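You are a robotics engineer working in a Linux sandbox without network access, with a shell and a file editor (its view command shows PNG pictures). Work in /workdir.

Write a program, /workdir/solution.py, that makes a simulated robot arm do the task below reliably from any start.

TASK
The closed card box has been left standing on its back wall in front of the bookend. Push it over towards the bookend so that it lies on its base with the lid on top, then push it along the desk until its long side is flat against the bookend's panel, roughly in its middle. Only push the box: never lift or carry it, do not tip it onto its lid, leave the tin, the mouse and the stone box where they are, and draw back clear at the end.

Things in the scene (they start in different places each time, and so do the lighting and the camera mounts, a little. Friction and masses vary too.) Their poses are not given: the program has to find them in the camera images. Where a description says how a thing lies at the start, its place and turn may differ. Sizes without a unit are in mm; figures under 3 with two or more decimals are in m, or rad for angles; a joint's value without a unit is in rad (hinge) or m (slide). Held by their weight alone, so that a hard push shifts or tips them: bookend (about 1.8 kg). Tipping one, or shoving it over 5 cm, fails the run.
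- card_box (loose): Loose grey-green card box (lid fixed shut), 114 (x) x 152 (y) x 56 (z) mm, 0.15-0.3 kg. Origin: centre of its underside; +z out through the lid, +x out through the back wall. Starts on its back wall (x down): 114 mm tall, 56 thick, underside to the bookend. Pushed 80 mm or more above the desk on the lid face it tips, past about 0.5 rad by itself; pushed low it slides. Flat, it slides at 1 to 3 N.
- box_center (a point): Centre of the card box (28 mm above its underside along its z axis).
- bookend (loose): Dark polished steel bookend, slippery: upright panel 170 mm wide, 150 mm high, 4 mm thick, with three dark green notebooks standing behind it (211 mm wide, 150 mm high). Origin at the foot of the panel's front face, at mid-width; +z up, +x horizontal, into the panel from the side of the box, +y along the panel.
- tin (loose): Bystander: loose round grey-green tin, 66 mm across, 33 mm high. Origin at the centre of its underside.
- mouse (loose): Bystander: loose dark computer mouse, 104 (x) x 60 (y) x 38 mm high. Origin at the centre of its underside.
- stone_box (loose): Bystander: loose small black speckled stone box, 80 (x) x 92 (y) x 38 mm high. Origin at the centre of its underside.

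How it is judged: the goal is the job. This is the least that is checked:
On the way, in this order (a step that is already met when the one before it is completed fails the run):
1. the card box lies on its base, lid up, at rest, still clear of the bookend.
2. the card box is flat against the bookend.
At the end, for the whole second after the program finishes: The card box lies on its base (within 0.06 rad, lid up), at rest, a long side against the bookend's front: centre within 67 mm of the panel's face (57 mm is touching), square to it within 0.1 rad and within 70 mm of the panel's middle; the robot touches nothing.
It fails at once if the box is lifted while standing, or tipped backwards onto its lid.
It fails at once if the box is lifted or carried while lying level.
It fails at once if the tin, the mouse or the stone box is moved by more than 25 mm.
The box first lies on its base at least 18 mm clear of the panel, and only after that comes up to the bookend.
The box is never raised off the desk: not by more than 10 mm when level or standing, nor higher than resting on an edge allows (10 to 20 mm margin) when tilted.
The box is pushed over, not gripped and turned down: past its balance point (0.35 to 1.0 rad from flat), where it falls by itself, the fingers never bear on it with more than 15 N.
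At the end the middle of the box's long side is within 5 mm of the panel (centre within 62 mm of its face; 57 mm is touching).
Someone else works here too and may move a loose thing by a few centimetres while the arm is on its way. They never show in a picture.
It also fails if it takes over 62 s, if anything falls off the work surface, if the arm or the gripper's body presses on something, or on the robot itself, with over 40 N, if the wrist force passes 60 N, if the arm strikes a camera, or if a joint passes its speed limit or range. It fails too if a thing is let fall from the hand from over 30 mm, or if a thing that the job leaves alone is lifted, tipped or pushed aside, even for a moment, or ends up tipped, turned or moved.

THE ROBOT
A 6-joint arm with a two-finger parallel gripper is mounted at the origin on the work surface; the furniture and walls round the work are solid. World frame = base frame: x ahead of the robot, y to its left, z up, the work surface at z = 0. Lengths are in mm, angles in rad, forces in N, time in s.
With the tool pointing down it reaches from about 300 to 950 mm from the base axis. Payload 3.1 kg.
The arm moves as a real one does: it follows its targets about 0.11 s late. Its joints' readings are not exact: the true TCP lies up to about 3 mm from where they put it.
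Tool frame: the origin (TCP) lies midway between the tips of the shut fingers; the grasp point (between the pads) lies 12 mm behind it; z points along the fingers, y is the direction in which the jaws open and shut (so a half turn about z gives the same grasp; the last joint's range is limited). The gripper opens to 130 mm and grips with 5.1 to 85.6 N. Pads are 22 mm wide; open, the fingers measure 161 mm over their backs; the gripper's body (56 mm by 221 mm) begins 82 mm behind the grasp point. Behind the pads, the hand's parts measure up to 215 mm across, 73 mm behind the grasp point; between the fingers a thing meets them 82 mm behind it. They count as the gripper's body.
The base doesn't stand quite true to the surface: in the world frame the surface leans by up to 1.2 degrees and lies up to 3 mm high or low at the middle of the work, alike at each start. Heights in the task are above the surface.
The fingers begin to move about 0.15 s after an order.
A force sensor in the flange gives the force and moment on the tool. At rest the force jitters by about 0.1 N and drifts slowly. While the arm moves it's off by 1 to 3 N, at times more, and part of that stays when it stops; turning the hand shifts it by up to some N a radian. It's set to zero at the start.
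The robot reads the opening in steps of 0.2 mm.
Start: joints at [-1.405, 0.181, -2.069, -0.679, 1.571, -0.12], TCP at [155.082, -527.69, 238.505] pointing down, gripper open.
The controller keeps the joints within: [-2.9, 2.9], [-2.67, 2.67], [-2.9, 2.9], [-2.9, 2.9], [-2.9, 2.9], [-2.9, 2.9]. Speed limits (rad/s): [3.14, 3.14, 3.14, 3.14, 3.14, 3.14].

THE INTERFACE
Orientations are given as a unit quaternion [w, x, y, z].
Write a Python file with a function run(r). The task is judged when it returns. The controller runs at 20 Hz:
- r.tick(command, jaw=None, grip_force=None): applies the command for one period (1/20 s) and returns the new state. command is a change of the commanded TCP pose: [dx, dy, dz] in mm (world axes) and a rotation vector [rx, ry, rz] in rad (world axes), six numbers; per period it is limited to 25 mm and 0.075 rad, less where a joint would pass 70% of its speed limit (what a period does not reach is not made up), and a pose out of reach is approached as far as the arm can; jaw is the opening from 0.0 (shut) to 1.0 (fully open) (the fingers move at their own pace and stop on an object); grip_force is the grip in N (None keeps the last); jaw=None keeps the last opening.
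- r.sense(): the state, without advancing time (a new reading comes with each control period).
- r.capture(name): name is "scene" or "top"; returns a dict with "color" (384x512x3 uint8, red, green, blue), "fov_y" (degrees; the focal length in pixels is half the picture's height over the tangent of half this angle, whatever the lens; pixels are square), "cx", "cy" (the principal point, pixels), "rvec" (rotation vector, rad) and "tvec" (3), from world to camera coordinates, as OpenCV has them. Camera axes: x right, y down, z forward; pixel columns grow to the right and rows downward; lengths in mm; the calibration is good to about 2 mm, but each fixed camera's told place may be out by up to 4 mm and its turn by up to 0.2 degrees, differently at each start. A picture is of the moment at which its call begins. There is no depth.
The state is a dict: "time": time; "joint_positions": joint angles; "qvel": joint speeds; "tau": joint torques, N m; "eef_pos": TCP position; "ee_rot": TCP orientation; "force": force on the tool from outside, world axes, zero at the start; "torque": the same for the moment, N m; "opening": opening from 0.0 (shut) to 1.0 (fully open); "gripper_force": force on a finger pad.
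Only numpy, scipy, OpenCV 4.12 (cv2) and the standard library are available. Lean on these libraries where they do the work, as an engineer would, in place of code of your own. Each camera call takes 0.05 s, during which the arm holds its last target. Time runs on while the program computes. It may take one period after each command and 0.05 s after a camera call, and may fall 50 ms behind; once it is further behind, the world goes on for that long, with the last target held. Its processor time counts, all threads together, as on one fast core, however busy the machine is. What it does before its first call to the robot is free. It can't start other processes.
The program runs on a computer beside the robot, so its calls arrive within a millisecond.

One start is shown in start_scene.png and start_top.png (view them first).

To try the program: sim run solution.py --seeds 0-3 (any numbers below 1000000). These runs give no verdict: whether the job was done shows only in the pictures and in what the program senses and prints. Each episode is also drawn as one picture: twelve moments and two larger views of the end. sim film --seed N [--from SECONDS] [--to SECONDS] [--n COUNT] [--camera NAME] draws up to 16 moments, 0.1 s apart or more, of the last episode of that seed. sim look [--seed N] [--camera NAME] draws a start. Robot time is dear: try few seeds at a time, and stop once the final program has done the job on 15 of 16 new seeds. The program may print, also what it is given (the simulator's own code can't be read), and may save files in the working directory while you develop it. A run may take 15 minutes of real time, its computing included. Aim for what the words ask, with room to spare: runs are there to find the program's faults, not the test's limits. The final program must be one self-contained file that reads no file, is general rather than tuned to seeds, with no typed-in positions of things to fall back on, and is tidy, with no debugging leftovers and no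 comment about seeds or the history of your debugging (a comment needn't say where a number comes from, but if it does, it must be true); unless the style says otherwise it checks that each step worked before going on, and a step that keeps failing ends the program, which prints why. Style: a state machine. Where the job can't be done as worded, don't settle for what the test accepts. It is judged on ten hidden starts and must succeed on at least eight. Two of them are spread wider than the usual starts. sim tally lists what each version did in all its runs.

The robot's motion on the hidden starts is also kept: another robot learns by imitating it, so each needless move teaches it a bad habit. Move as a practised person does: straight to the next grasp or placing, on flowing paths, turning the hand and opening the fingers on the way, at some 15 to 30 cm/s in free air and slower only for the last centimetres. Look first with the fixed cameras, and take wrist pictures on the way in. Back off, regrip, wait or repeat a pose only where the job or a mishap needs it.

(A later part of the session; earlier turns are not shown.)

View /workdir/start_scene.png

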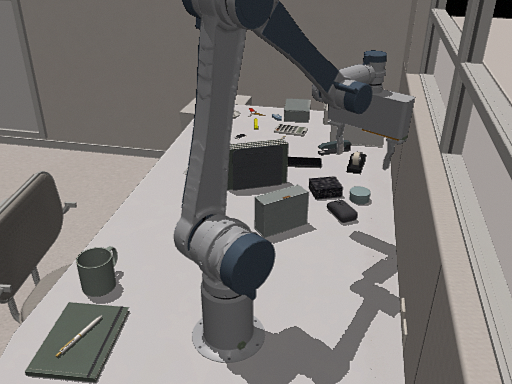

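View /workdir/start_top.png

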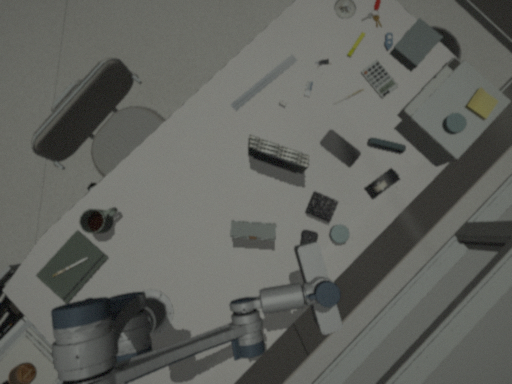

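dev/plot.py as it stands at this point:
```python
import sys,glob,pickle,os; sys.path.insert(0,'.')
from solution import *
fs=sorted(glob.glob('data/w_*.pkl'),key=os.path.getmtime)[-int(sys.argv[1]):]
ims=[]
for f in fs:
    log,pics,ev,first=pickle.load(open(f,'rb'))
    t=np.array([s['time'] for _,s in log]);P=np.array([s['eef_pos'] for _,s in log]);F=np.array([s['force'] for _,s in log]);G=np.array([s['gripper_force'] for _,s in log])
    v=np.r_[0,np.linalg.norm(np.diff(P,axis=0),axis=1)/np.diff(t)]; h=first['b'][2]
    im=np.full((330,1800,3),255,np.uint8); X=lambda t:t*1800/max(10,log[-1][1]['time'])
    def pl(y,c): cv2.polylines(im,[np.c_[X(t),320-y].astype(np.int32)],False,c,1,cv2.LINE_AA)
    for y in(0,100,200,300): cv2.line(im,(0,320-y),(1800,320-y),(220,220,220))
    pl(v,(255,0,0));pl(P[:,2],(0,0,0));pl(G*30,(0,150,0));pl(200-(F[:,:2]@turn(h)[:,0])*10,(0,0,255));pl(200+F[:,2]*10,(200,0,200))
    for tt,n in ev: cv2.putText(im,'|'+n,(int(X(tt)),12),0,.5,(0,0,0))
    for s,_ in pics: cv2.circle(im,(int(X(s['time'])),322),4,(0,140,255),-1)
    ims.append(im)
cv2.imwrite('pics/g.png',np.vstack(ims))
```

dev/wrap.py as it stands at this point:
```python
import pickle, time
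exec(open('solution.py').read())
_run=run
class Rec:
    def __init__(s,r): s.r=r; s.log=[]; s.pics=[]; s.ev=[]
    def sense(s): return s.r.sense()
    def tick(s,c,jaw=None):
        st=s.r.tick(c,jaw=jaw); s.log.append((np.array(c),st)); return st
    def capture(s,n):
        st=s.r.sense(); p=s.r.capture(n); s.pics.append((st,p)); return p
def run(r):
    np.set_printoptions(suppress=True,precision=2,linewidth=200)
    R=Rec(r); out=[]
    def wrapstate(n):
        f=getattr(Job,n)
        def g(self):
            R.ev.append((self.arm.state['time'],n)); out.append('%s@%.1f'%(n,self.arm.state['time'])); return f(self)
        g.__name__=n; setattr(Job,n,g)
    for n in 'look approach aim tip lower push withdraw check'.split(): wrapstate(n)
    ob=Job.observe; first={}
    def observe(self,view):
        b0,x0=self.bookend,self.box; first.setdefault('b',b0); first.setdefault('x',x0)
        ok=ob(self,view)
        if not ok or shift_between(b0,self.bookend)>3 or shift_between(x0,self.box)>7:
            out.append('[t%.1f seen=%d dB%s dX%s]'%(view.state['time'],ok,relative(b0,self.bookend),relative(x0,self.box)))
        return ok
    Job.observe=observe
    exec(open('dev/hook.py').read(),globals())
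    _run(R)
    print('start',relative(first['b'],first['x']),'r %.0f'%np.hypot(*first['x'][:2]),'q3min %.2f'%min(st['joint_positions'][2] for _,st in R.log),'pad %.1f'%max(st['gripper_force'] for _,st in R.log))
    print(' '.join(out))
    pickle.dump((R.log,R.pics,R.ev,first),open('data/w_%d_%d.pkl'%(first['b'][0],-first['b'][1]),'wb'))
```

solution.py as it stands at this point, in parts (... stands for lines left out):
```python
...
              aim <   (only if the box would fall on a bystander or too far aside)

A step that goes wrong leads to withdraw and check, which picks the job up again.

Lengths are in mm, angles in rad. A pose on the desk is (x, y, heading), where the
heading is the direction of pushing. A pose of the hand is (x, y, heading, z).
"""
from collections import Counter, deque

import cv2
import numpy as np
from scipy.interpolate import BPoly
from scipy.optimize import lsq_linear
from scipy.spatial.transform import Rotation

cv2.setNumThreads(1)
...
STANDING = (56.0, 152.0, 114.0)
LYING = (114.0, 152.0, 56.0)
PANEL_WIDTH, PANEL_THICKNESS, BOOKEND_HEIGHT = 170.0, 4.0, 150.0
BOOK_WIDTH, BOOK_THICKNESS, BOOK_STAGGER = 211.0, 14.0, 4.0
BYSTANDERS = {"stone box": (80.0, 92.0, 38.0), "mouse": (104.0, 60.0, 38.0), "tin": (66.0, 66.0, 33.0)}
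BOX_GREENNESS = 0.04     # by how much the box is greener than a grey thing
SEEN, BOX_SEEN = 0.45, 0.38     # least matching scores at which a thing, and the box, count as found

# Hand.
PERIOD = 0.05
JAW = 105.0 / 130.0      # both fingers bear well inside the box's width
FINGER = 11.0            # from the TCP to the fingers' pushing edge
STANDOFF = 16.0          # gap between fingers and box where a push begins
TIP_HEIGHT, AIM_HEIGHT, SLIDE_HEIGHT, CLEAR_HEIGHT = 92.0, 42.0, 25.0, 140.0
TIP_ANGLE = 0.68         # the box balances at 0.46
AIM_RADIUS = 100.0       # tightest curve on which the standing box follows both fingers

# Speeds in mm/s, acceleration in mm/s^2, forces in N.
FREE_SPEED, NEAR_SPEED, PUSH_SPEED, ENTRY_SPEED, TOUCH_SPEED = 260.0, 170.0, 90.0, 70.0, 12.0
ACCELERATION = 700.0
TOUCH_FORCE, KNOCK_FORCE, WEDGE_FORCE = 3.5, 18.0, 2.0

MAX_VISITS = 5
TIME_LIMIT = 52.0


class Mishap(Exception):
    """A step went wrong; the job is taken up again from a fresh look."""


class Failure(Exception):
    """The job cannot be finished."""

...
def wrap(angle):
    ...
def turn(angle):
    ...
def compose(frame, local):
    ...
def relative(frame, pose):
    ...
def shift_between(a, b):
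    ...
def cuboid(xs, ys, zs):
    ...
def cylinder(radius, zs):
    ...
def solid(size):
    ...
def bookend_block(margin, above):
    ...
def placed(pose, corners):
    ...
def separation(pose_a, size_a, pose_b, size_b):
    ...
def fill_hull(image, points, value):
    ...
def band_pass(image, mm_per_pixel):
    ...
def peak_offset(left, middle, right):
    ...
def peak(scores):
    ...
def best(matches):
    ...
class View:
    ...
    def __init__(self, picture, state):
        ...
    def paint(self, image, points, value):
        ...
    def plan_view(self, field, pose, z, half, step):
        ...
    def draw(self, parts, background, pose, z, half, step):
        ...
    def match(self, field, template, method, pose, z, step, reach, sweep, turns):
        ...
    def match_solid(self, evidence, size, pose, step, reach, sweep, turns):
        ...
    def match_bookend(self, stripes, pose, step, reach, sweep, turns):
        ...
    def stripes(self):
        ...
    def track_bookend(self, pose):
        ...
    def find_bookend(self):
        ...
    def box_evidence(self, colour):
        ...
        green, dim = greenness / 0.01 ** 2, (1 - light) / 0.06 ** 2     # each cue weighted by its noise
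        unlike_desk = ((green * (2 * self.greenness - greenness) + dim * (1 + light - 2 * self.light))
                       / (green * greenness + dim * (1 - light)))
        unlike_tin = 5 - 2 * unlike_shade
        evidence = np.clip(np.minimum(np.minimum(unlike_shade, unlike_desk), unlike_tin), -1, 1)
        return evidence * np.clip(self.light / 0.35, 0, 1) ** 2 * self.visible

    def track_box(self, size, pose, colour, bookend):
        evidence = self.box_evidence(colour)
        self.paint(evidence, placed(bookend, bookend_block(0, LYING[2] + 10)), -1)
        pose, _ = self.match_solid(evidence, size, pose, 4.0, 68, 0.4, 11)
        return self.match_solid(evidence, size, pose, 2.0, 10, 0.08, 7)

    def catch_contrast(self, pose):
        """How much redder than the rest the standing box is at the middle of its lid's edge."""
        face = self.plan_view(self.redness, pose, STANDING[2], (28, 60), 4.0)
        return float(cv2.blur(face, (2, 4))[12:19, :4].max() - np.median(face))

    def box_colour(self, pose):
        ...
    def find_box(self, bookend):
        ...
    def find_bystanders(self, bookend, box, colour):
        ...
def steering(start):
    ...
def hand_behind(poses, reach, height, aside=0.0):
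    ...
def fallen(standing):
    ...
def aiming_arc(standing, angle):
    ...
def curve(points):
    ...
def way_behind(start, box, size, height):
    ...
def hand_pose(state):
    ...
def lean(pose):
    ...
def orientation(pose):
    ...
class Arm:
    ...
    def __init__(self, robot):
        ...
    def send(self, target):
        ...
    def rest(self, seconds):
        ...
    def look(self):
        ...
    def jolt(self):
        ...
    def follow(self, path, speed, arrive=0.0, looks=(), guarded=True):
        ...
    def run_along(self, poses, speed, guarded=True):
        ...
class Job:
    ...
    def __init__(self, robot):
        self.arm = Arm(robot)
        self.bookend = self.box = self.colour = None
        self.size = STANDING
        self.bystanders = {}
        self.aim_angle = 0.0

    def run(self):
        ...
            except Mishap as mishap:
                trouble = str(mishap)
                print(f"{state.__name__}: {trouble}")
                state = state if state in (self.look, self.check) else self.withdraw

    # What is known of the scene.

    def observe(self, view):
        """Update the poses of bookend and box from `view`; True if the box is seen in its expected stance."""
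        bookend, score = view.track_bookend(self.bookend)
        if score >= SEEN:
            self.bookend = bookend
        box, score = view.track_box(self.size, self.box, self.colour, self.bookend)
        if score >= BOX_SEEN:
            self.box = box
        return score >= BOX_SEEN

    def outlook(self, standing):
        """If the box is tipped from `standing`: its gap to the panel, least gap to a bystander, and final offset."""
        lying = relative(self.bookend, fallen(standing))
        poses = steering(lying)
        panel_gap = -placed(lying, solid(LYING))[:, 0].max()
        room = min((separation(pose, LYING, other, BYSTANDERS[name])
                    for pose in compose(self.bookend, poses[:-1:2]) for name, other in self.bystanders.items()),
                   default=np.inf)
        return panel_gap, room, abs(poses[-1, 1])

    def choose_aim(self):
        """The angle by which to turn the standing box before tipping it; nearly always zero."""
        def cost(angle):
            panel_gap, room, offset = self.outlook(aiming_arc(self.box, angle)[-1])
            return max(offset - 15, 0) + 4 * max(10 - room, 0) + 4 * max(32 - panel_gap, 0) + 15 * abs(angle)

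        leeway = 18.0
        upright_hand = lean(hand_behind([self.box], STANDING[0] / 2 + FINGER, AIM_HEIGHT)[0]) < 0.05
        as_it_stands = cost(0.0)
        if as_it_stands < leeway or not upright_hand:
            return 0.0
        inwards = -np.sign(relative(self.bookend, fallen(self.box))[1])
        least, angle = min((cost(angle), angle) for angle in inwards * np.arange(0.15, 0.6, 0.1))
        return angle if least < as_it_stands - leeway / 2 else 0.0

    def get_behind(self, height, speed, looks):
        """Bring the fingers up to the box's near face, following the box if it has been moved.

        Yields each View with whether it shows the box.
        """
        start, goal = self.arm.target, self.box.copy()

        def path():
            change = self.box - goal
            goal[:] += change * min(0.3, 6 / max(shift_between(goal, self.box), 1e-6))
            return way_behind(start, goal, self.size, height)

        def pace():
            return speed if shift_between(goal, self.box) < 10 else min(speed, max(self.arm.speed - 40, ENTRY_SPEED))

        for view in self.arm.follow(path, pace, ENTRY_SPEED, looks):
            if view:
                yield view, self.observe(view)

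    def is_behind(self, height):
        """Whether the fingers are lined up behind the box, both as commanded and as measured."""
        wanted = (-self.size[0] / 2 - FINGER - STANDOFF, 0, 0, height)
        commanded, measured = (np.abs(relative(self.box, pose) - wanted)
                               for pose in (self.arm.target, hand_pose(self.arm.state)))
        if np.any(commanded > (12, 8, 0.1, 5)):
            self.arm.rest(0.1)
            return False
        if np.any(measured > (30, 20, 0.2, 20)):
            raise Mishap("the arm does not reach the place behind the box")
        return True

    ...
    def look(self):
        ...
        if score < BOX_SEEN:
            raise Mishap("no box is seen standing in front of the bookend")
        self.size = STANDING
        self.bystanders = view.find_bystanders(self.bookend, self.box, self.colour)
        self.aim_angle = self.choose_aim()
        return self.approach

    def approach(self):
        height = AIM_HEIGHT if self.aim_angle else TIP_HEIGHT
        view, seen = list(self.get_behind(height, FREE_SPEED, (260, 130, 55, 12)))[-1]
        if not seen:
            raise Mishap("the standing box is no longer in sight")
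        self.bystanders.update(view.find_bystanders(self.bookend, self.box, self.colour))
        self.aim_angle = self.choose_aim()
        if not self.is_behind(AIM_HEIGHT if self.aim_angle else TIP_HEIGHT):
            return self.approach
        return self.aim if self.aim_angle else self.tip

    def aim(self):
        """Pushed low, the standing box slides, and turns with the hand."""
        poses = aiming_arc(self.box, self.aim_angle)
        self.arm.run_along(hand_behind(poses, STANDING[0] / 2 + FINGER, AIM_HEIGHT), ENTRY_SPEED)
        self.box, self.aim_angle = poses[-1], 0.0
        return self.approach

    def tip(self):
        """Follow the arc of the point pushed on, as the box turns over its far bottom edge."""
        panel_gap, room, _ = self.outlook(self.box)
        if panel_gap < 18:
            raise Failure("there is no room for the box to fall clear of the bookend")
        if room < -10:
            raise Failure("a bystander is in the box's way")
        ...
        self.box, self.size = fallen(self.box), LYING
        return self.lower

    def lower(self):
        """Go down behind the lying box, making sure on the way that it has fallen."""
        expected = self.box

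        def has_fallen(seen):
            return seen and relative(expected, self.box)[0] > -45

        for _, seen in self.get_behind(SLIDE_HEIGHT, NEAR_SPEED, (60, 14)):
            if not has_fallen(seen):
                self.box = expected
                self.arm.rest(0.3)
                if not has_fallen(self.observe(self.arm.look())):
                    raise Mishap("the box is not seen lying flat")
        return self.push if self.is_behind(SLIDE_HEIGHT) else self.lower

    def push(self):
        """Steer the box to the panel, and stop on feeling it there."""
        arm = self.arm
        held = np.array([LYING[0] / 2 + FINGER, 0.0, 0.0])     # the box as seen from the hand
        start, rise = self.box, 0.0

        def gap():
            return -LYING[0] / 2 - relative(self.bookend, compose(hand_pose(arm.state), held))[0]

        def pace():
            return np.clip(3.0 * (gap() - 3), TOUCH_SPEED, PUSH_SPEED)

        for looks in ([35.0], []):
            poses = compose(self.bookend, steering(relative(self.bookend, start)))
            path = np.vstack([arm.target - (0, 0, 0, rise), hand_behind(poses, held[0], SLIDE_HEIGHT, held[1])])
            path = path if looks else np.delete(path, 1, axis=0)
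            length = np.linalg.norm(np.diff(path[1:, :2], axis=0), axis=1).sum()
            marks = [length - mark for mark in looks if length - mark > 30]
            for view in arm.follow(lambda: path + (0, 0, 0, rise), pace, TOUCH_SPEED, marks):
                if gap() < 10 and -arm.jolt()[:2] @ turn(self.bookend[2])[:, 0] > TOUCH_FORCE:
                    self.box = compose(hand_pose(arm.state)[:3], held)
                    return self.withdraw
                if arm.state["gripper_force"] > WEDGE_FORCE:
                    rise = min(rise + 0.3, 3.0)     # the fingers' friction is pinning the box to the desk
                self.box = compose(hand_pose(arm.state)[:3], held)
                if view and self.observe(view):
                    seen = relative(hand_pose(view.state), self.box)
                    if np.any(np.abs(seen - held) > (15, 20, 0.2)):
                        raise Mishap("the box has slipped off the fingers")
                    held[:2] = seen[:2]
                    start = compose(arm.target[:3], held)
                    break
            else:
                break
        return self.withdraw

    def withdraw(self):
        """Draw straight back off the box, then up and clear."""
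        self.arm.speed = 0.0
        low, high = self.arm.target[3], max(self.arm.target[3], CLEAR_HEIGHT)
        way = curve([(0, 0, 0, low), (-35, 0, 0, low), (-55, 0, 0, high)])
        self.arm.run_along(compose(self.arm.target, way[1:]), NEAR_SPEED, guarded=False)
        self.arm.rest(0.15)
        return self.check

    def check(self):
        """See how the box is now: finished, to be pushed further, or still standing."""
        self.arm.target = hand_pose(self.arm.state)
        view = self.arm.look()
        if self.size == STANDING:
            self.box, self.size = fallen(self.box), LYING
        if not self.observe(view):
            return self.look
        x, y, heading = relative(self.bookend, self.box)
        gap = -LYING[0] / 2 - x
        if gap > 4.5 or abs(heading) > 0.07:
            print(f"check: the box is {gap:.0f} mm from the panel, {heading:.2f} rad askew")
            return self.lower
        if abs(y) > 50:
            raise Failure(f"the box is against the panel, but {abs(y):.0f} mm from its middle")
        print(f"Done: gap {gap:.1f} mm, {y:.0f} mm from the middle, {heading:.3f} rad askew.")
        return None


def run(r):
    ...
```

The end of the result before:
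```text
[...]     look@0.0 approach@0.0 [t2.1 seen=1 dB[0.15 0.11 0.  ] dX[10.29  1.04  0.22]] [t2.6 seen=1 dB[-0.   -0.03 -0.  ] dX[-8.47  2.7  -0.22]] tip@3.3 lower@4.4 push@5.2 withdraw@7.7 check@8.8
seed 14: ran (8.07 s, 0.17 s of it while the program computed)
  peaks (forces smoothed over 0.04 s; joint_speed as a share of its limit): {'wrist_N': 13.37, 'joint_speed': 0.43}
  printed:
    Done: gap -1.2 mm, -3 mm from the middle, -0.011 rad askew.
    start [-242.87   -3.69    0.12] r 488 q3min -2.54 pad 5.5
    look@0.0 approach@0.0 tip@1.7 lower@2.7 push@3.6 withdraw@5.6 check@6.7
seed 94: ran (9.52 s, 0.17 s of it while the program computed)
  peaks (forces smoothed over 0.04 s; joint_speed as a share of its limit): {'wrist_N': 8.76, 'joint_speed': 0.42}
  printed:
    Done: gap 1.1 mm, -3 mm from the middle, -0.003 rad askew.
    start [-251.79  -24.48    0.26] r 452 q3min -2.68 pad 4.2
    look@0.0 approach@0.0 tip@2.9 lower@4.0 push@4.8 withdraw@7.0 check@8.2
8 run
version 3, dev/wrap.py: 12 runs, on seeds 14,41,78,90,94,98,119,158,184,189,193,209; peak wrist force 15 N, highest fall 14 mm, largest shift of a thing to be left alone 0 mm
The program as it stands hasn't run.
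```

```bash
cd /workdir; cat > dev/fr.py <<'E'
import sys,glob,pickle,os; sys.path.insert(0,'.')
from solution import *
np.set_printoptions(suppress=True,precision=2,linewidth=200)
fs=sorted(glob.glob('data/w_*.pkl'),key=os.path.getmtime)
ims=[];bad=[]
for f in fs:
    log,pics,ev,first=pickle.load(open(f,'rb')); be,bx=first['b'],first['x']
    v0=View(pics[0][1],pics[0][0]); col=v0.find_box(be)[2]; b0=v0.find_bystanders(be,bx,col); b1=View(pics[-1][1],pics[-1][0]).find_bystanders(be,bx,col)
    ttip=[t for t,n in ev if n=='tip'][0]; o=[]
    for st,p in pics:
        if st['time']<=ttip:
            v=View(p,st); q,s=v.track_box(STANDING,bx,col,be)
            ins=v.plan_view(v.visible,bx,114,(36,84),4).mean(); o.append('%4.1f/%.2f/%.2f'%(shift_between(bx,q),s,ins))
            if shift_between(bx,q)>5:
                im=cv2.resize(np.clip(p['color'][...,::-1]*1.6*(0.7+0.3*v.visible[...,None]),0,255).astype(np.uint8)[100:300,120:340],None,fx=2,fy=2);bad.append(im)
    print(f,' '.join(o),{k:round(np.hypot(*(b0[k]-b1[k])[:2])) for k in b0 if k in b1})
cv2.imwrite('pics/g.png',np.hstack(bad[:4]))
E
python3 dev/fr.py
```

View /workdir/pics/g.png

```text
data/w_587_274.pkl  0.0/0.64/1.00  6.3/0.65/0.61  2.4/0.64/0.94  0.5/0.65/1.00  1.0/0.67/1.00 {'stone box': 0, 'mouse': 0, 'tin': 0}
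data/w_558_373.pkl  0.0/0.65/1.00  2.0/0.60/0.99  2.2/0.70/0.84  0.6/0.69/1.00  2.0/0.69/1.00 {'stone box': 0, 'mouse': 2, 'tin': 1}
data/w_603_260.pkl  0.1/0.63/1.00  2.5/0.57/0.54  1.7/0.66/0.77  1.5/0.62/1.00  1.7/0.64/1.00 {'stone box': 0, 'mouse': 2, 'tin': 0}
data/w_657_267.pkl  0.1/0.67/1.00  1.8/0.67/1.00  1.8/0.66/1.00  4.3/0.70/0.93  3.2/0.77/0.69 {'stone box': 0, 'tin': 0}
data/w_627_205.pkl  0.1/0.64/1.00  0.8/0.64/0.98  2.0/0.64/1.00  1.7/0.65/1.00  3.7/0.63/0.87 {'stone box': 0, 'mouse': 0, 'tin': 0}
data/w_649_261.pkl  0.1/0.67/1.00  1.4/0.68/0.97  1.1/0.68/1.00  1.0/0.68/1.00  2.6/0.67/0.98 {'stone box': 0, 'mouse': 0, 'tin': 1}
data/w_573_408.pkl  0.1/0.67/1.00 17.6/0.58/0.82  2.9/0.67/0.96  0.9/0.66/1.00  1.2/0.67/1.00 {'stone box': 0, 'mouse': 3, 'tin': 2}
data/w_659_208.pkl  0.0/0.56/1.00  3.1/0.57/0.96  1.0/0.57/1.00  3.2/0.51/1.00  2.1/0.53/0.97 {'stone box': 1, 'tin': 0}
data/w_514_397.pkl  0.0/0.67/1.00  0.6/0.66/0.99  1.9/0.64/0.91  0.9/0.64/1.00  1.4/0.60/1.00 {'stone box': 1, 'mouse': 2, 'tin': 1}
data/w_547_438.pkl  0.0/0.64/1.00  1.8/0.62/1.00  1.9/0.62/0.96  2.0/0.62/1.00  2.2/0.62/0.95 {'stone box': 0, 'mouse': 1, 'tin': 0}
data/w_645_159.pkl  0.0/0.57/1.00 28.0/0.54/0.50  2.7/0.55/0.77  3.9/0.58/1.00  0.8/0.60/1.00 {'stone box': 0, 'mouse': 0, 'tin': 0}
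data/w_635_233.pkl  0.0/0.57/1.00  3.3/0.58/0.83  4.8/0.57/0.97  4.5/0.54/1.00  2.1/0.54/1.00 {'stone box': 2, 'mouse': 0, 'tin': 0}
```

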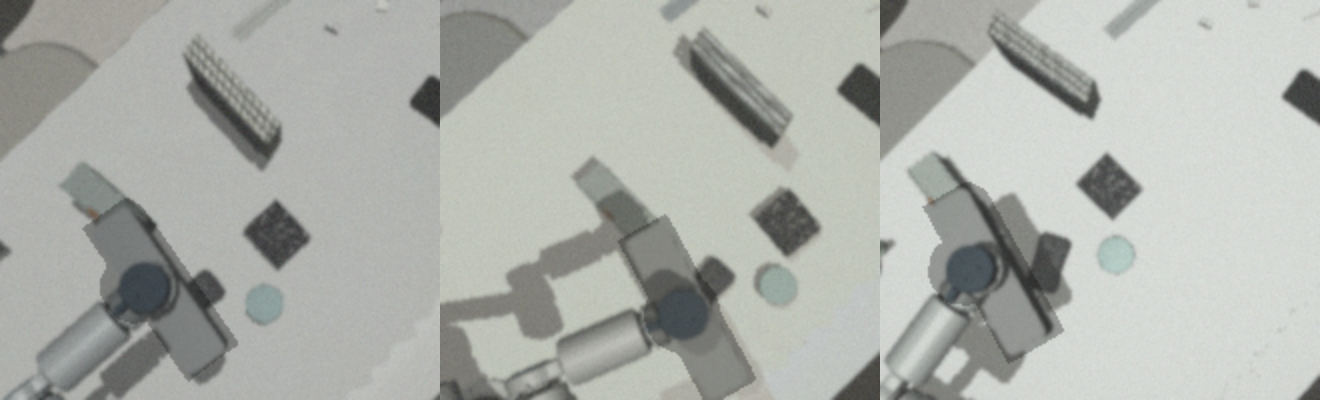

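```bash
cd /workdir; python3 - <<'E'
s=open('solution.py').read()
def rep(a,b):
    global s
    assert s.count(a)==1,(a,s.count(a)); s=s.replace(a,b)
rep("""        pose, _ = self.match_solid(evidence, size, pose, 4.0, 68, 0.4, 11)
        return self.match_solid(evidence, size, pose, 2.0, 10, 0.08, 7)
""","""        stayed = self.match_solid(evidence, size, pose, 2.0, 6, 0.05, 5)
        pose, _ = self.match_solid(evidence, size, pose, 4.0, 68, 0.4, 11)
        moved = self.match_solid(evidence, size, pose, 2.0, 10, 0.08, 7)
        unclear = shift_between(stayed[0], moved[0]) > 4 and moved[1] < stayed[1] + 0.04
        return stayed if unclear else moved
""")
rep("""    def track_box(self, size, pose, colour, bookend):
""","""    def track_box(self, size, pose, colour, bookend):
        \"\"\"The box near `pose`. Partly hidden it fits in many places, so a jump must fit clearly better.\"\"\"
""")
rep("(260, 130, 55, 12)","(115, 55, 12)")
open('solution.py','w').write(s)
E
cat > dev/fr2.py <<'E'
import sys,glob,pickle,os,time; sys.path.insert(0,'.')
from solution import *
np.set_printoptions(suppress=True,precision=2,linewidth=200)
fs=sorted(glob.glob('data/w_*.pkl'),key=os.path.getmtime)
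rows=[]
for f in fs:
    log,pics,ev,first=pickle.load(open(f,'rb')); be,bx=first['b'],first['x']
    v0=View(pics[0][1],pics[0][0]); col=v0.find_box(be)[2]; E=dict((n,t) for t,n in ev); o=[];ims=[]
    for st,p in pics[1:]:
        t=st['time']; t0=time.process_time();v=View(p,st)
        size,g=(STANDING,bx) if t<=E['tip'] else (LYING,fallen(bx)) if t<=E['push'] else (LYING,compose(hand_pose(st)[:3],(68,0,0))) if t<=E['withdraw'] else (LYING,compose(be,(-57,0,0)))
        q,s=v.track_box(size,g,col,be); sb=v.track_bookend(be)[1]; t0=time.process_time()-t0; o.append('%4.1f/%.2f'%(shift_between(g,q),s))
        ims.append(np.clip(128+127*v.box_evidence(col)[100:290,140:330],0,255).astype(np.uint8))
    print(f,np.array(col)*(100,1),' '.join(o),'%.2f %.0fms'%(sb,t0*1e3)); rows.append(np.hstack(ims[:8]))
cv2.imwrite('pics/g.png',np.vstack([rows[i] for i in (4,5,6,7,10,11)]))
E
python3 dev/fr2.py
```

View /workdir/pics/g.png

```text
data/w_587_274.pkl [3.39 0.77]  6.3/0.65  2.4/0.64  0.5/0.65  1.0/0.67  3.2/0.73  3.1/0.73  2.1/0.75  2.0/0.70 0.77 33ms
data/w_558_373.pkl [3.72 0.78]  2.0/0.60  2.2/0.70  0.6/0.69  2.0/0.69  3.6/0.80  4.6/0.78  1.4/0.74  6.1/0.81 0.54 31ms
data/w_603_260.pkl [3.81 0.78]  2.5/0.57  1.7/0.66  1.5/0.62  1.7/0.64  1.2/0.74  1.5/0.73  5.0/0.76  6.2/0.75 0.76 30ms
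data/w_657_267.pkl [2.5  0.78]  1.8/0.67  1.8/0.66  4.3/0.70  3.2/0.77  2.6/0.83  2.2/0.85  2.8/0.62 10.0/0.86 0.77 30ms
data/w_627_205.pkl [3.59 0.78]  0.8/0.64  2.0/0.64  1.7/0.65  3.7/0.63  1.7/0.70  2.3/0.72  5.0/0.55  3.9/0.66 0.62 29ms
data/w_649_261.pkl [1.2  0.79]  1.4/0.68  1.1/0.68  1.0/0.68  2.6/0.67  2.7/0.78  2.9/0.77  6.1/0.73  3.2/0.78 0.54 30ms
data/w_573_408.pkl [1.62 0.79]  6.7/0.62  2.9/0.67  0.9/0.66  1.2/0.67  1.5/0.74  1.6/0.74  3.6/0.76  2.2/0.76 0.66 30ms
data/w_659_208.pkl [2.76 0.74]  3.1/0.57  1.0/0.57  3.2/0.51  2.1/0.53  4.1/0.65  3.2/0.64  4.2/0.58  1.3/0.66 0.74 30ms
data/w_514_397.pkl [3.46 0.77]  0.6/0.66  1.9/0.64  0.9/0.64  1.4/0.60  0.9/0.71  1.0/0.69  1.6/0.69  2.6/0.77 0.65 31ms
data/w_547_438.pkl [3.88 0.77]  1.8/0.62  1.9/0.62  2.0/0.62  2.2/0.62  2.1/0.70  2.8/0.70  4.4/0.59  4.8/0.75 0.61 29ms
data/w_645_159.pkl [3.48 0.79] 28.0/0.54  2.7/0.55  3.9/0.58  0.8/0.60  4.4/0.74  3.6/0.74  1.7/0.77  2.9/0.77 0.75 29ms
data/w_635_233.pkl [3.86 0.7 ]  3.3/0.58  4.8/0.57  4.5/0.54  2.1/0.54  3.1/0.63  5.4/0.61  3.6/0.59  3.2/0.65 0.81 30ms
```

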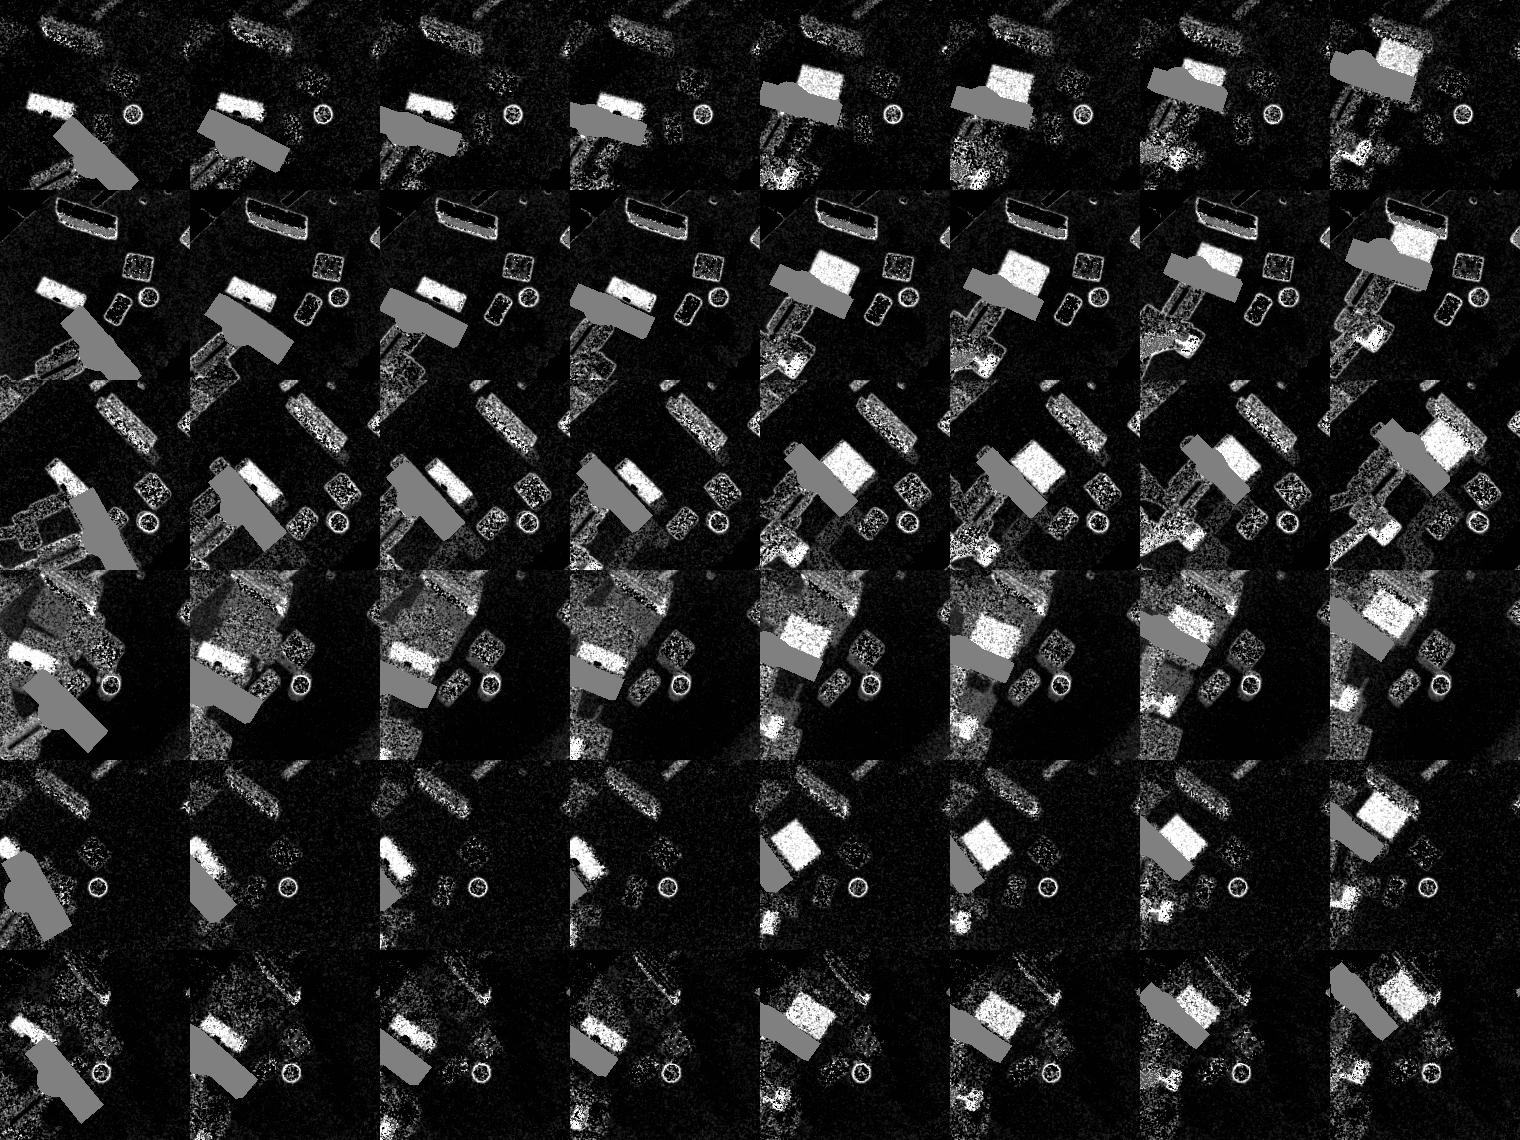

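```bash
cd /workdir; sed -i 's/92.0, 42.0, 25.0, 140.0/92.0, 42.0, 25.0, 110.0/; s/(-35, 0, 0, low), (-55, 0, 0, high)/(-50, 0, 0, low), (-90, 0, 0, high)/' solution.py
cat > dev/hook.py <<'E'
# stale box/bookend until the second look of the approach
_look=Job.look
def look(self):
    n=_look(self); self.box=compose(self.box,(28,-28,0.2)); self.bookend=compose(self.bookend,(25,25,-0.1)); self.n=0; return n
Job.look=look
_ob=Job.observe
def observe(self,v):
    self.n+=1
    return True if self.n<2 else _ob(self,v)
Job.observe=observe
E
sim run dev/wrap.py --seeds 300 | grep -v drawn
cat > dev/hook.py <<'E'
# stone box seen 35 mm further into the lane
_fb=View.find_bystanders
def fb(self,be,bx,c):
    d=_fb(self,be,bx,c); d['stone box']=compose(be,relative(be,d['stone box'])+(0,35,0)); return d
View.find_bystanders=fb
_aim=Job.aim
def aim(self):
    print('aim',self.aim_angle,self.outlook(self.box),self.outlook(aiming_arc(self.box,self.aim_angle)[-1])); return _aim(self)
Job.aim=aim
E
sim run dev/wrap.py --seeds 189 | grep -v drawn
cat > dev/hook.py <<'E'
# first tip too short; lean exaggerated
_tip=Job.tip; TIP_ANGLE=0.22
def tip(self):
    global TIP_ANGLE
    n=_tip(self); TIP_ANGLE=0.68; return n
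Job.tip=tip
_lean=lean
def lean(p):
    k=1-70/np.hypot(p[0],p[1]); return _lean((p[0]*k,p[1]*k,p[2],p[3]))
E
sim run dev/wrap.py --seeds 41 | grep -v drawn; python3 dev/plot.py 3; sim tally | tail -3
```

View /workdir/pics/g.png

```text
seed 300: ran (9.87 s, 0.17 s of it while the program computed)
  peaks (forces smoothed over 0.04 s; joint_speed as a share of its limit): {'wrist_N': 11.98, 'joint_speed': 0.38}
  printed:
    Done: gap 0.1 mm, 1 mm from the middle, 0.002 rad askew.
    start [-228.75  -58.29    0.43] r 501 q3min -2.61 pad 5.2
    look@0.0 approach@0.0 [t2.0 seen=1 dB[-22.41 -27.31   0.1 ] dX[-20.29  33.39  -0.2 ]] approach@2.4 [t2.8 seen=1 dB[ 0.03 -0.07  0.  ] dX[-4.22  7.42 -0.12]] tip@3.0 lower@4.0 [t4.5 seen=1 dB[-0.02  0.04  0.  ] dX[-7.61 22.6  -0.12]] [t4.9 seen=1 dB[ 0.02 -0.02  0.  ] dX[ 8.55 -4.61 -0.01]] push@5.0 withdraw@7.4 check@8.5
1 run
seed 189: ran (7.48 s, 0.18 s of it while the program computed)
  peaks (forces smoothed over 0.04 s; joint_speed as a share of its limit): {'wrist_N': 4.41, 'joint_speed': 0.61}
  printed:
    aim 0.25 (np.float64(99.49117213566238), np.float64(-11.450255728179798), np.float64(0.9562891606934159)) (np.float64(88.70409815027779), np.float64(10.063635003520574), np.float64(0.6655311307255474))
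    aim 0.15 (np.float64(85.81554804425909), np.float64(4.499207646041725), np.float64(0.855347114716352)) (np.float64(66.2605763610866), np.float64(20.186058247590495), np.float64(0.35700581180480384))
    Stopped: the step 'approach' keeps failing: it did not have the effect it should.
    start [-257.6   -22.56   -0.27] r 441 q3min -2.78 pad 1.0
    look@0.0 approach@0.0 aim@2.0 approach@2.8 approach@3.6 approach@4.3 approach@5.0 aim@5.6
1 run
seed 41: ran (12.27 s, 0.87 s of it while the program computed)
  peaks (forces smoothed over 0.04 s; joint_speed as a share of its limit): {'wrist_N': 5.09, 'joint_speed': 0.31}
  printed:
    approach: the standing box is no longer in sight
    approach: the standing box is no longer in sight
    approach: the standing box is no longer in sight
    approach: the standing box is no longer in sight
    approach: the standing box is no longer in sight
    Stopped: the step 'look' keeps failing: the standing box is no longer in sight.
    start [-236.23  -10.68    0.07] r 424 q3min -2.67 pad 0.0
    look@0.0 approach@0.0 [t2.4 seen=0 dB[-0.04  0.06 -0.  ] dX[0. 0. 0.]] withdraw@2.5 check@3.4 [t3.4 seen=0 dB[-0.01  0.01  0.  ] dX[0. 0. 0.]] look@3.4 approach@3.4 [t4.3 seen=0 dB[-0.  0.  0.] dX[0. 0. 0.]] withdraw@4.4 check@5.3 [t5.3 seen=0 dB[-0.02 -0.1   0.  ] dX[0. 0. 0.]] look@5.3 approach@5.3 [t5.9 seen=1 dB[-0.02 -0.03 -0.  ] dX[-0.26  8.69  0.03]] [t6.2 seen=0 dB[ 0.02  0.15 -0.  ] dX[0. 0. 0.]] withdraw@6.3 check@7.2 [t7.2 seen=0 dB[-0.01 -0.    0.  ] dX[0. 0. 0.]] look@7.2 approach@7.2 [t8.0 seen=0 dB[ 0.01 -0.09  0.  ] dX[0. 0. 0.]] withdraw@8.1 check@9.0 [t9.0 seen=0 dB[-0.02 -0.   -0.  ] dX[0. 0. 0.]] look@9.0 approach@9.0 [t9.7 seen=1 dB[ 0.01 -0.1   0.  ] dX[1.32 4.87 0.03]] [t9.9 seen=0 dB[-0.    0.18 -0.  ] dX[0. 0. 0.]] withdraw@10.0 check@10.9 [t10.9 seen=0 dB[-0.   -0.17  0.  ] dX[0. 0. 0.]]
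1 run
version 2, dev/proto.py: 2 runs, on seeds 13,20; peak wrist force 22 N, highest fall 11 mm, largest shift of a thing to be left alone 0 mm
version 3, dev/wrap.py: 15 runs, on seeds 14,41,78,90,94,98,119,158,184,189,193,209,300; peak wrist force 15 N, highest fall 14 mm, largest shift of a thing to be left alone 0 mm
The program as it stands hasn't run.
```

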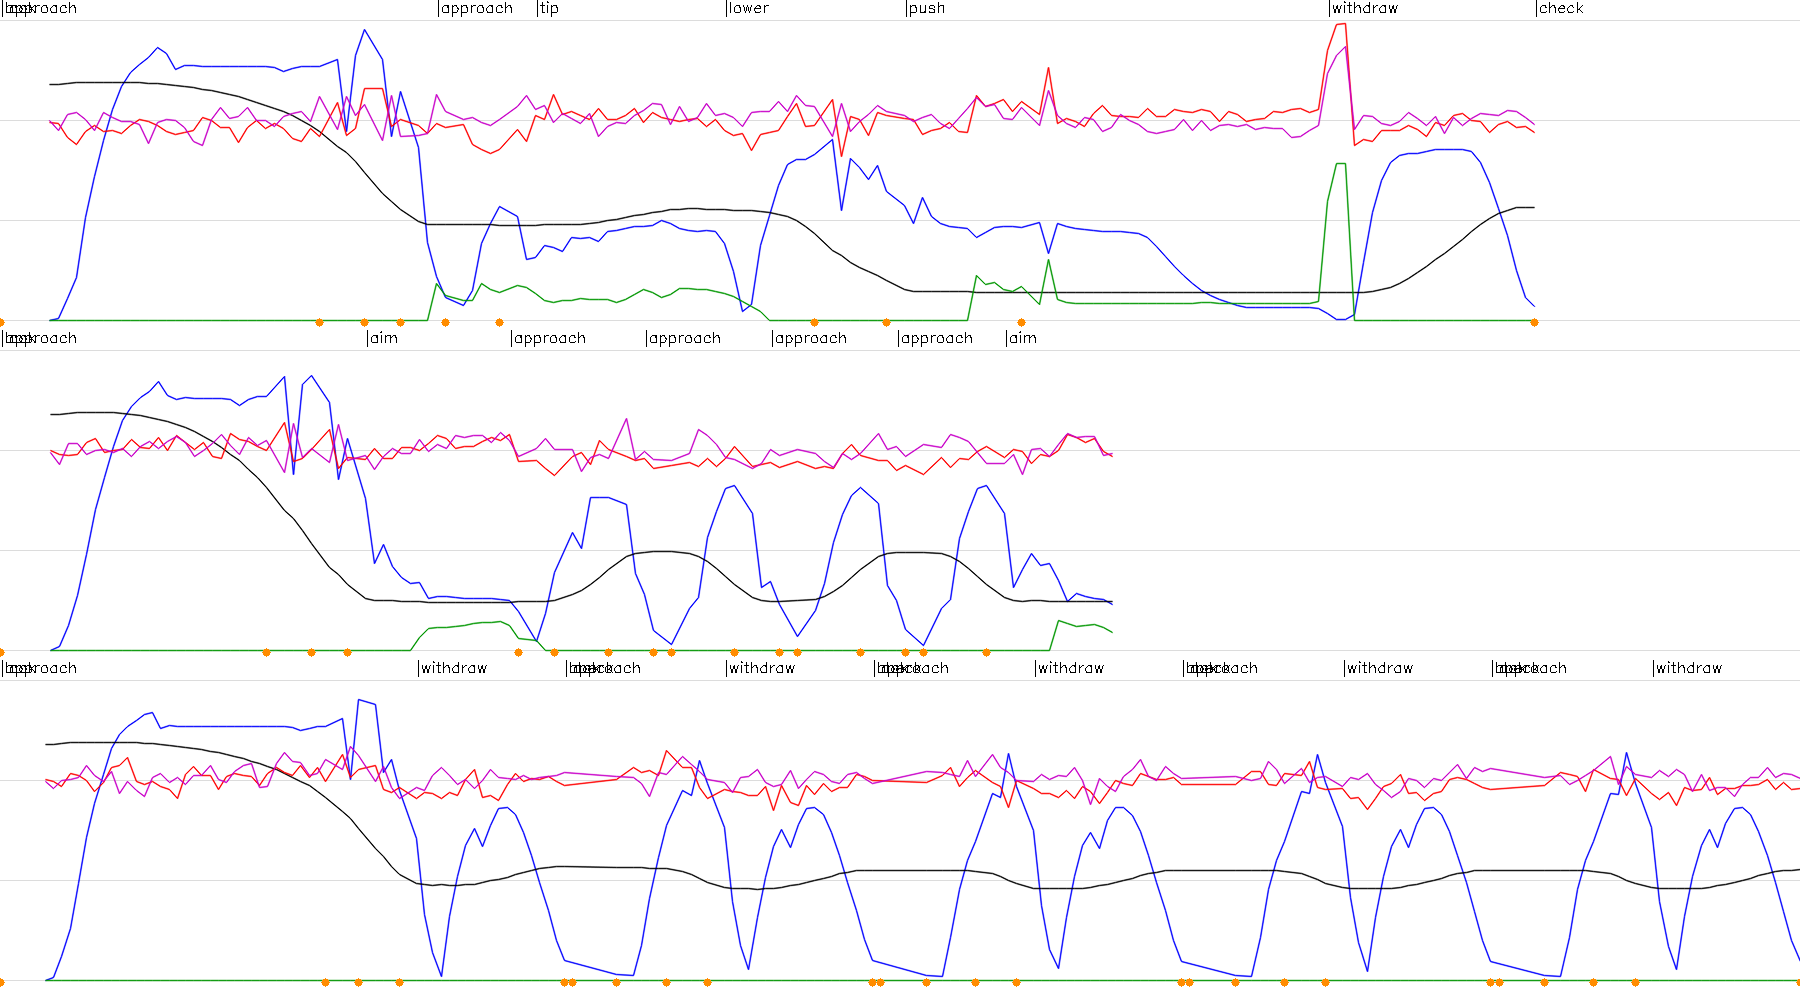

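```bash
cd /workdir; python3 - <<'E'
s=open('solution.py').read()
def rep(a,b):
    global s
    assert s.count(a)==1,(a,s.count(a)); s=s.replace(a,b)
def between(a,b,new):
    global s
    i=s.index(a); j=s.index(b,i); s=s[:i]+new+s[j:]
rep("""    def catch_contrast(""","""    def hides(self, size, pose):
        \"\"\"Whether the hand leaves too little of the box's top in sight to locate it.\"\"\"
        share = self.plan_view(self.visible, pose, size[2], np.array(size[:2]) / 2, 4.0).mean()
        return share * size[0] < 34

    def catch_contrast(""")
between("    def observe(self","    def outlook",'''    def observe(self, view):
        """Update the poses of bookend and box from `view`, and say what it shows of the box."""
        bookend, score = view.track_bookend(self.bookend)
        if score >= SEEN:
            self.bookend = bookend
        if view.hides(self.size, self.box):
            return Sight.HIDDEN
        box, score = view.track_box(self.size, self.box, self.colour, self.bookend)
        if score < BOX_SEEN:
            return Sight.ABSENT
        self.box = box
        return Sight.SEEN

''')
between("    def choose_aim","    def is_behind",'''    def choose_aim(self):
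        """The angle by which to turn the standing box before tipping it; nearly always zero."""
        def cost(angle):
            panel_gap, room, offset = self.outlook(aiming_arc(self.box, angle)[-1])
            return max(offset - 10, 0) + 3 * max(20 - room, 0) + 4 * max(35 - panel_gap, 0) + 15 * abs(angle)

        _, room, offset = self.outlook(self.box)
        upright_hand = lean(hand_behind([self.box], STANDING[0] / 2 + FINGER, AIM_HEIGHT)[0]) < 0.05
        if (room > 6 and offset < 33) or not upright_hand:
            return 0.0
        inwards = -np.sign(relative(self.bookend, fallen(self.box))[1])
        return min(inwards * np.array([0, 0.15, 0.25, 0.35, 0.45, 0.55]), key=cost)

    def get_behind(self, height, speed, looks):
        """Bring the fingers up to the box's near face, yielding each View taken and its Sight.

        Small corrections to the box's pose are blended in; a jump ends the move early.
        """
        start, goal = self.arm.target, self.box.copy()

        def path():
            goal[:] += 0.3 * (self.box - goal)
            return way_behind(start, goal, self.size, height)

        length = np.linalg.norm(np.diff(path()[:, [0, 1, 3]], axis=0), axis=1).sum()
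        marks = [mark for mark in looks if mark < length - 20] or looks[-1:]
        for view in self.arm.follow(path, lambda: speed, ENTRY_SPEED, marks):
            if view:
                yield view, self.observe(view)
                if shift_between(goal, self.box) > 10:
                    self.arm.speed = min(self.arm.speed, ENTRY_SPEED)
                    return

''')
rep("""            self.arm.rest(0.1)
            return False""","""            return False""")
between("    def approach(self)","    def tip(self)",'''    def approach(self):
        height = AIM_HEIGHT if self.aim_angle else TIP_HEIGHT
        view, sight = list(self.get_behind(height, FREE_SPEED, (115, 55, 12)))[-1]
        if sight is Sight.ABSENT:
            raise Mishap("the standing box is no longer in sight")
        if not self.aimed:
            self.bystanders.update(view.find_bystanders(self.bookend, self.box, self.colour))
            self.aim_angle = self.choose_aim() or self.aim_angle
        if not self.is_behind(AIM_HEIGHT if self.aim_angle else TIP_HEIGHT):
            return self.approach
        return self.aim if self.aim_angle else self.tip

    def aim(self):
        """Pushed low, the standing box slides, and turns with the hand."""
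        poses = aiming_arc(self.box, self.aim_angle)
        self.arm.run_along(hand_behind(poses, STANDING[0] / 2 + FINGER, AIM_HEIGHT), ENTRY_SPEED)
        self.box, self.aim_angle, self.aimed = poses[-1], 0.0, True
        return self.approach

''')
rep("""        self.aim_angle = 0.0

    def run""","""        self.aim_angle, self.aimed = 0.0, False

    def run""")
between("        def has_fallen","        return self.push if",'''        def looks_wrong(sight):
            return sight is Sight.ABSENT or relative(expected, self.box)[0] < -45

        for _, sight in self.get_behind(SLIDE_HEIGHT, NEAR_SPEED, (60, 14)):
            if looks_wrong(sight):
                self.box = expected
                self.arm.rest(0.3)
                if looks_wrong(self.observe(self.arm.look())):
                    self.box = expected
                    raise Mishap("the box is not seen lying flat")
''')
between("    def push(self)","    def withdraw",'''    def push(self):
        """Steer the box to the panel, and stop on feeling it there.

        One picture on the way tells how the box really sits on the fingers,
        and the rest of the way is planned again from that.
        """
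        arm = self.arm
        held = np.array([LYING[0] / 2 + FINGER, 0.0, 0.0])     # the box as seen from the hand
        rise = np.zeros(4)

        def gap():
            return -LYING[0] / 2 - relative(self.bookend, self.box)[0]

        def pace():
            return np.clip(3.0 * (gap() - 3), TOUCH_SPEED, PUSH_SPEED)

        def way_from(box):
            poses = compose(self.bookend, steering(relative(self.bookend, box)))
            return hand_behind(poses, held[0], SLIDE_HEIGHT, held[1])

        def slide(way, looks):
            """Push along `way`; the View if one was taken, None once the box is there."""
            for view in arm.follow(lambda: way + rise, pace, TOUCH_SPEED, looks):
                self.box = compose(hand_pose(arm.state)[:3], held)
                if gap() < 10 and -arm.jolt()[:2] @ turn(self.bookend[2])[:, 0] > TOUCH_FORCE:
                    break
                if arm.state["gripper_force"] > WEDGE_FORCE:
                    rise[3] = min(rise[3] + 0.3, 3.0)     # ease the fingers' friction, which pins the box down
                if view:
                    return view
            return None

        way = way_from(self.box)
        after_a_third = np.linalg.norm(np.diff(way[:, :2], axis=0), axis=1).sum() * 2 / 3
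        view = slide(np.vstack([arm.target, way]), [after_a_third] if gap() > 45 else [])
        if view:
            if self.observe(view) is Sight.SEEN:
                seen = relative(hand_pose(view.state), self.box)
                if np.any(np.abs(seen - held) > (15, 20, 0.2)):
                    raise Mishap("the box has slipped off the fingers")
                held[:2] = seen[:2]
            slide(way_from(compose(arm.target[:3], held)), [])
        return self.withdraw

''')
rep("""        if not self.observe(view):
            return self.look""","""        if self.observe(view) is not Sight.SEEN:
            return self.look""")
rep("from collections import Counter, deque\n","from collections import Counter, deque\nfrom enum import Enum\n")
rep('''class Mishap(Exception):''','''class Sight(Enum):
    """What a picture shows of the box."""
    SEEN, HIDDEN, ABSENT = range(3)


class Mishap(Exception):''')
rep("MAX_VISITS = 5","MAX_VISITS = 6")
open('solution.py','w').write(s)
s=open('dev/wrap.py').read().replace("if not ok or","if ok is not Sight.SEEN or").replace("seen=%d","%s").replace("view.state['time'],ok,","view.state['time'],ok.name,")
open('dev/wrap.py','w').write(s)
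E
cp dev/hook.py dev/hook3.py
cat > dev/hook.py <<'E'
_look=Job.look
def look(self):
    n=_look(self); self.box=compose(self.box,(28,-28,0.2)); self.bookend=compose(self.bookend,(25,25,-0.1)); self.n=0; return n
Job.look=look
_ob=Job.observe
def observe(self,v):
    self.n+=1
    return Sight.SEEN if self.n<2 else _ob(self,v)
Job.observe=observe
E
cp dev/hook.py dev/hook1.py
sim run dev/wrap.py --seeds 300 | grep -v drawn
cat > dev/hook.py <<'E'
_fb=View.find_bystanders
def fb(self,be,bx,c):
    d=_fb(self,be,bx,c); d['stone box']=compose(be,relative(be,d['stone box'])+(0,35,0)); return d
View.find_bystanders=fb
_aim=Job.aim
def aim(self):
    print('aim',self.aim_angle,np.array(self.outlook(self.box)),np.array(self.outlook(aiming_arc(self.box,self.aim_angle)[-1]))); return _aim(self)
Job.aim=aim
_tip=Job.tip
def tip(self):
    print('tip',relative(self.bookend,self.box),np.array(self.outlook(self.box))); return _tip(self)
Job.tip=tip
E
cp dev/hook.py dev/hook2.py
sim run dev/wrap.py --seeds 189 | grep -v drawn
cp dev/hook3.py dev/hook.py
sim run dev/wrap.py --seeds 41 | grep -v drawn; python3 dev/plot.py 3; sim tally | tail -3
```

View /workdir/pics/g.png

```text
seed 300: ran (9.12 s, 0.17 s of it while the program computed)
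  peaks (forces smoothed over 0.04 s; joint_speed as a share of its limit): {'wrist_N': 16.91, 'joint_speed': 0.38}
  printed:
    Done: gap 0.0 mm, 1 mm from the middle, -0.004 rad askew.
    start [-228.75  -58.29    0.43] r 501 q3min -2.62 pad 7.0
    look@0.0 approach@0.0 [t2.0 SEEN dB[-22.41 -27.31   0.1 ] dX[-20.29  33.39  -0.2 ]] approach@2.0 tip@2.7 lower@3.7 push@4.6 withdraw@6.6 check@7.8
1 run
seed 189: ran (9.88 s, 0.18 s of it while the program computed)
  peaks (forces smoothed over 0.04 s; joint_speed as a share of its limit): {'wrist_N': 8.42, 'joint_speed': 0.61}
  printed:
    aim 0.35 [ 99.49 -11.45   0.96] [73.58 20.85  0.34]
    tip [-219.78  -28.38    0.07] [72.77 16.14  0.55]
    Done: gap -1.1 mm, -3 mm from the middle, 0.001 rad askew.
    start [-257.6   -22.56   -0.27] r 441 q3min -2.78 pad 3.9
    look@0.0 approach@0.0 aim@2.0 approach@3.0 tip@3.7 lower@4.7 push@5.6 withdraw@7.4 check@8.5
1 run
seed 41: ran (12.0 s, 0.35 s of it while the program computed)
  peaks (forces smoothed over 0.04 s; joint_speed as a share of its limit): {'wrist_N': 12.7, 'joint_speed': 0.31}
  printed:
    lower: the box is not seen lying flat
    Done: gap -0.8 mm, -2 mm from the middle, -0.014 rad askew.
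    start [-236.23  -10.68    0.07] r 424 q3min -2.66 pad 5.7
    look@0.0 approach@0.0 [t2.4 HIDDEN dB[-0.04  0.06 -0.  ] dX[0. 0. 0.]] tip@2.5 lower@3.0 [t3.3 ABSENT dB[ 0.06 -0.07  0.  ] dX[0. 0. 0.]] [t3.7 ABSENT dB[-0.03  0.03 -0.  ] dX[0. 0. 0.]] withdraw@3.7 check@4.7 [t4.7 ABSENT dB[-0.    0.02 -0.  ] dX[0. 0. 0.]] look@4.7 approach@4.7 [t5.3 HIDDEN dB[-0.22 -0.01 -0.  ] dX[0. 0. 0.]] tip@5.5 lower@6.5 [t7.0 SEEN dB[-0.02  0.13 -0.  ] dX[-3.16  8.11  0.06]] lower@7.0 push@7.5 withdraw@9.5 check@10.7
1 run
version 3, dev/wrap.py: 15 runs, on seeds 14,41,78,90,94,98,119,158,184,189,193,209,300; peak wrist force 15 N, highest fall 14 mm, largest shift of a thing to be left alone 0 mm
version 4, dev/wrap.py: 3 runs, on seeds 41,189,300; peak wrist force 17 N, highest fall 12 mm, largest shift of a thing to be left alone 0 mm
The program as it stands hasn't run.
```

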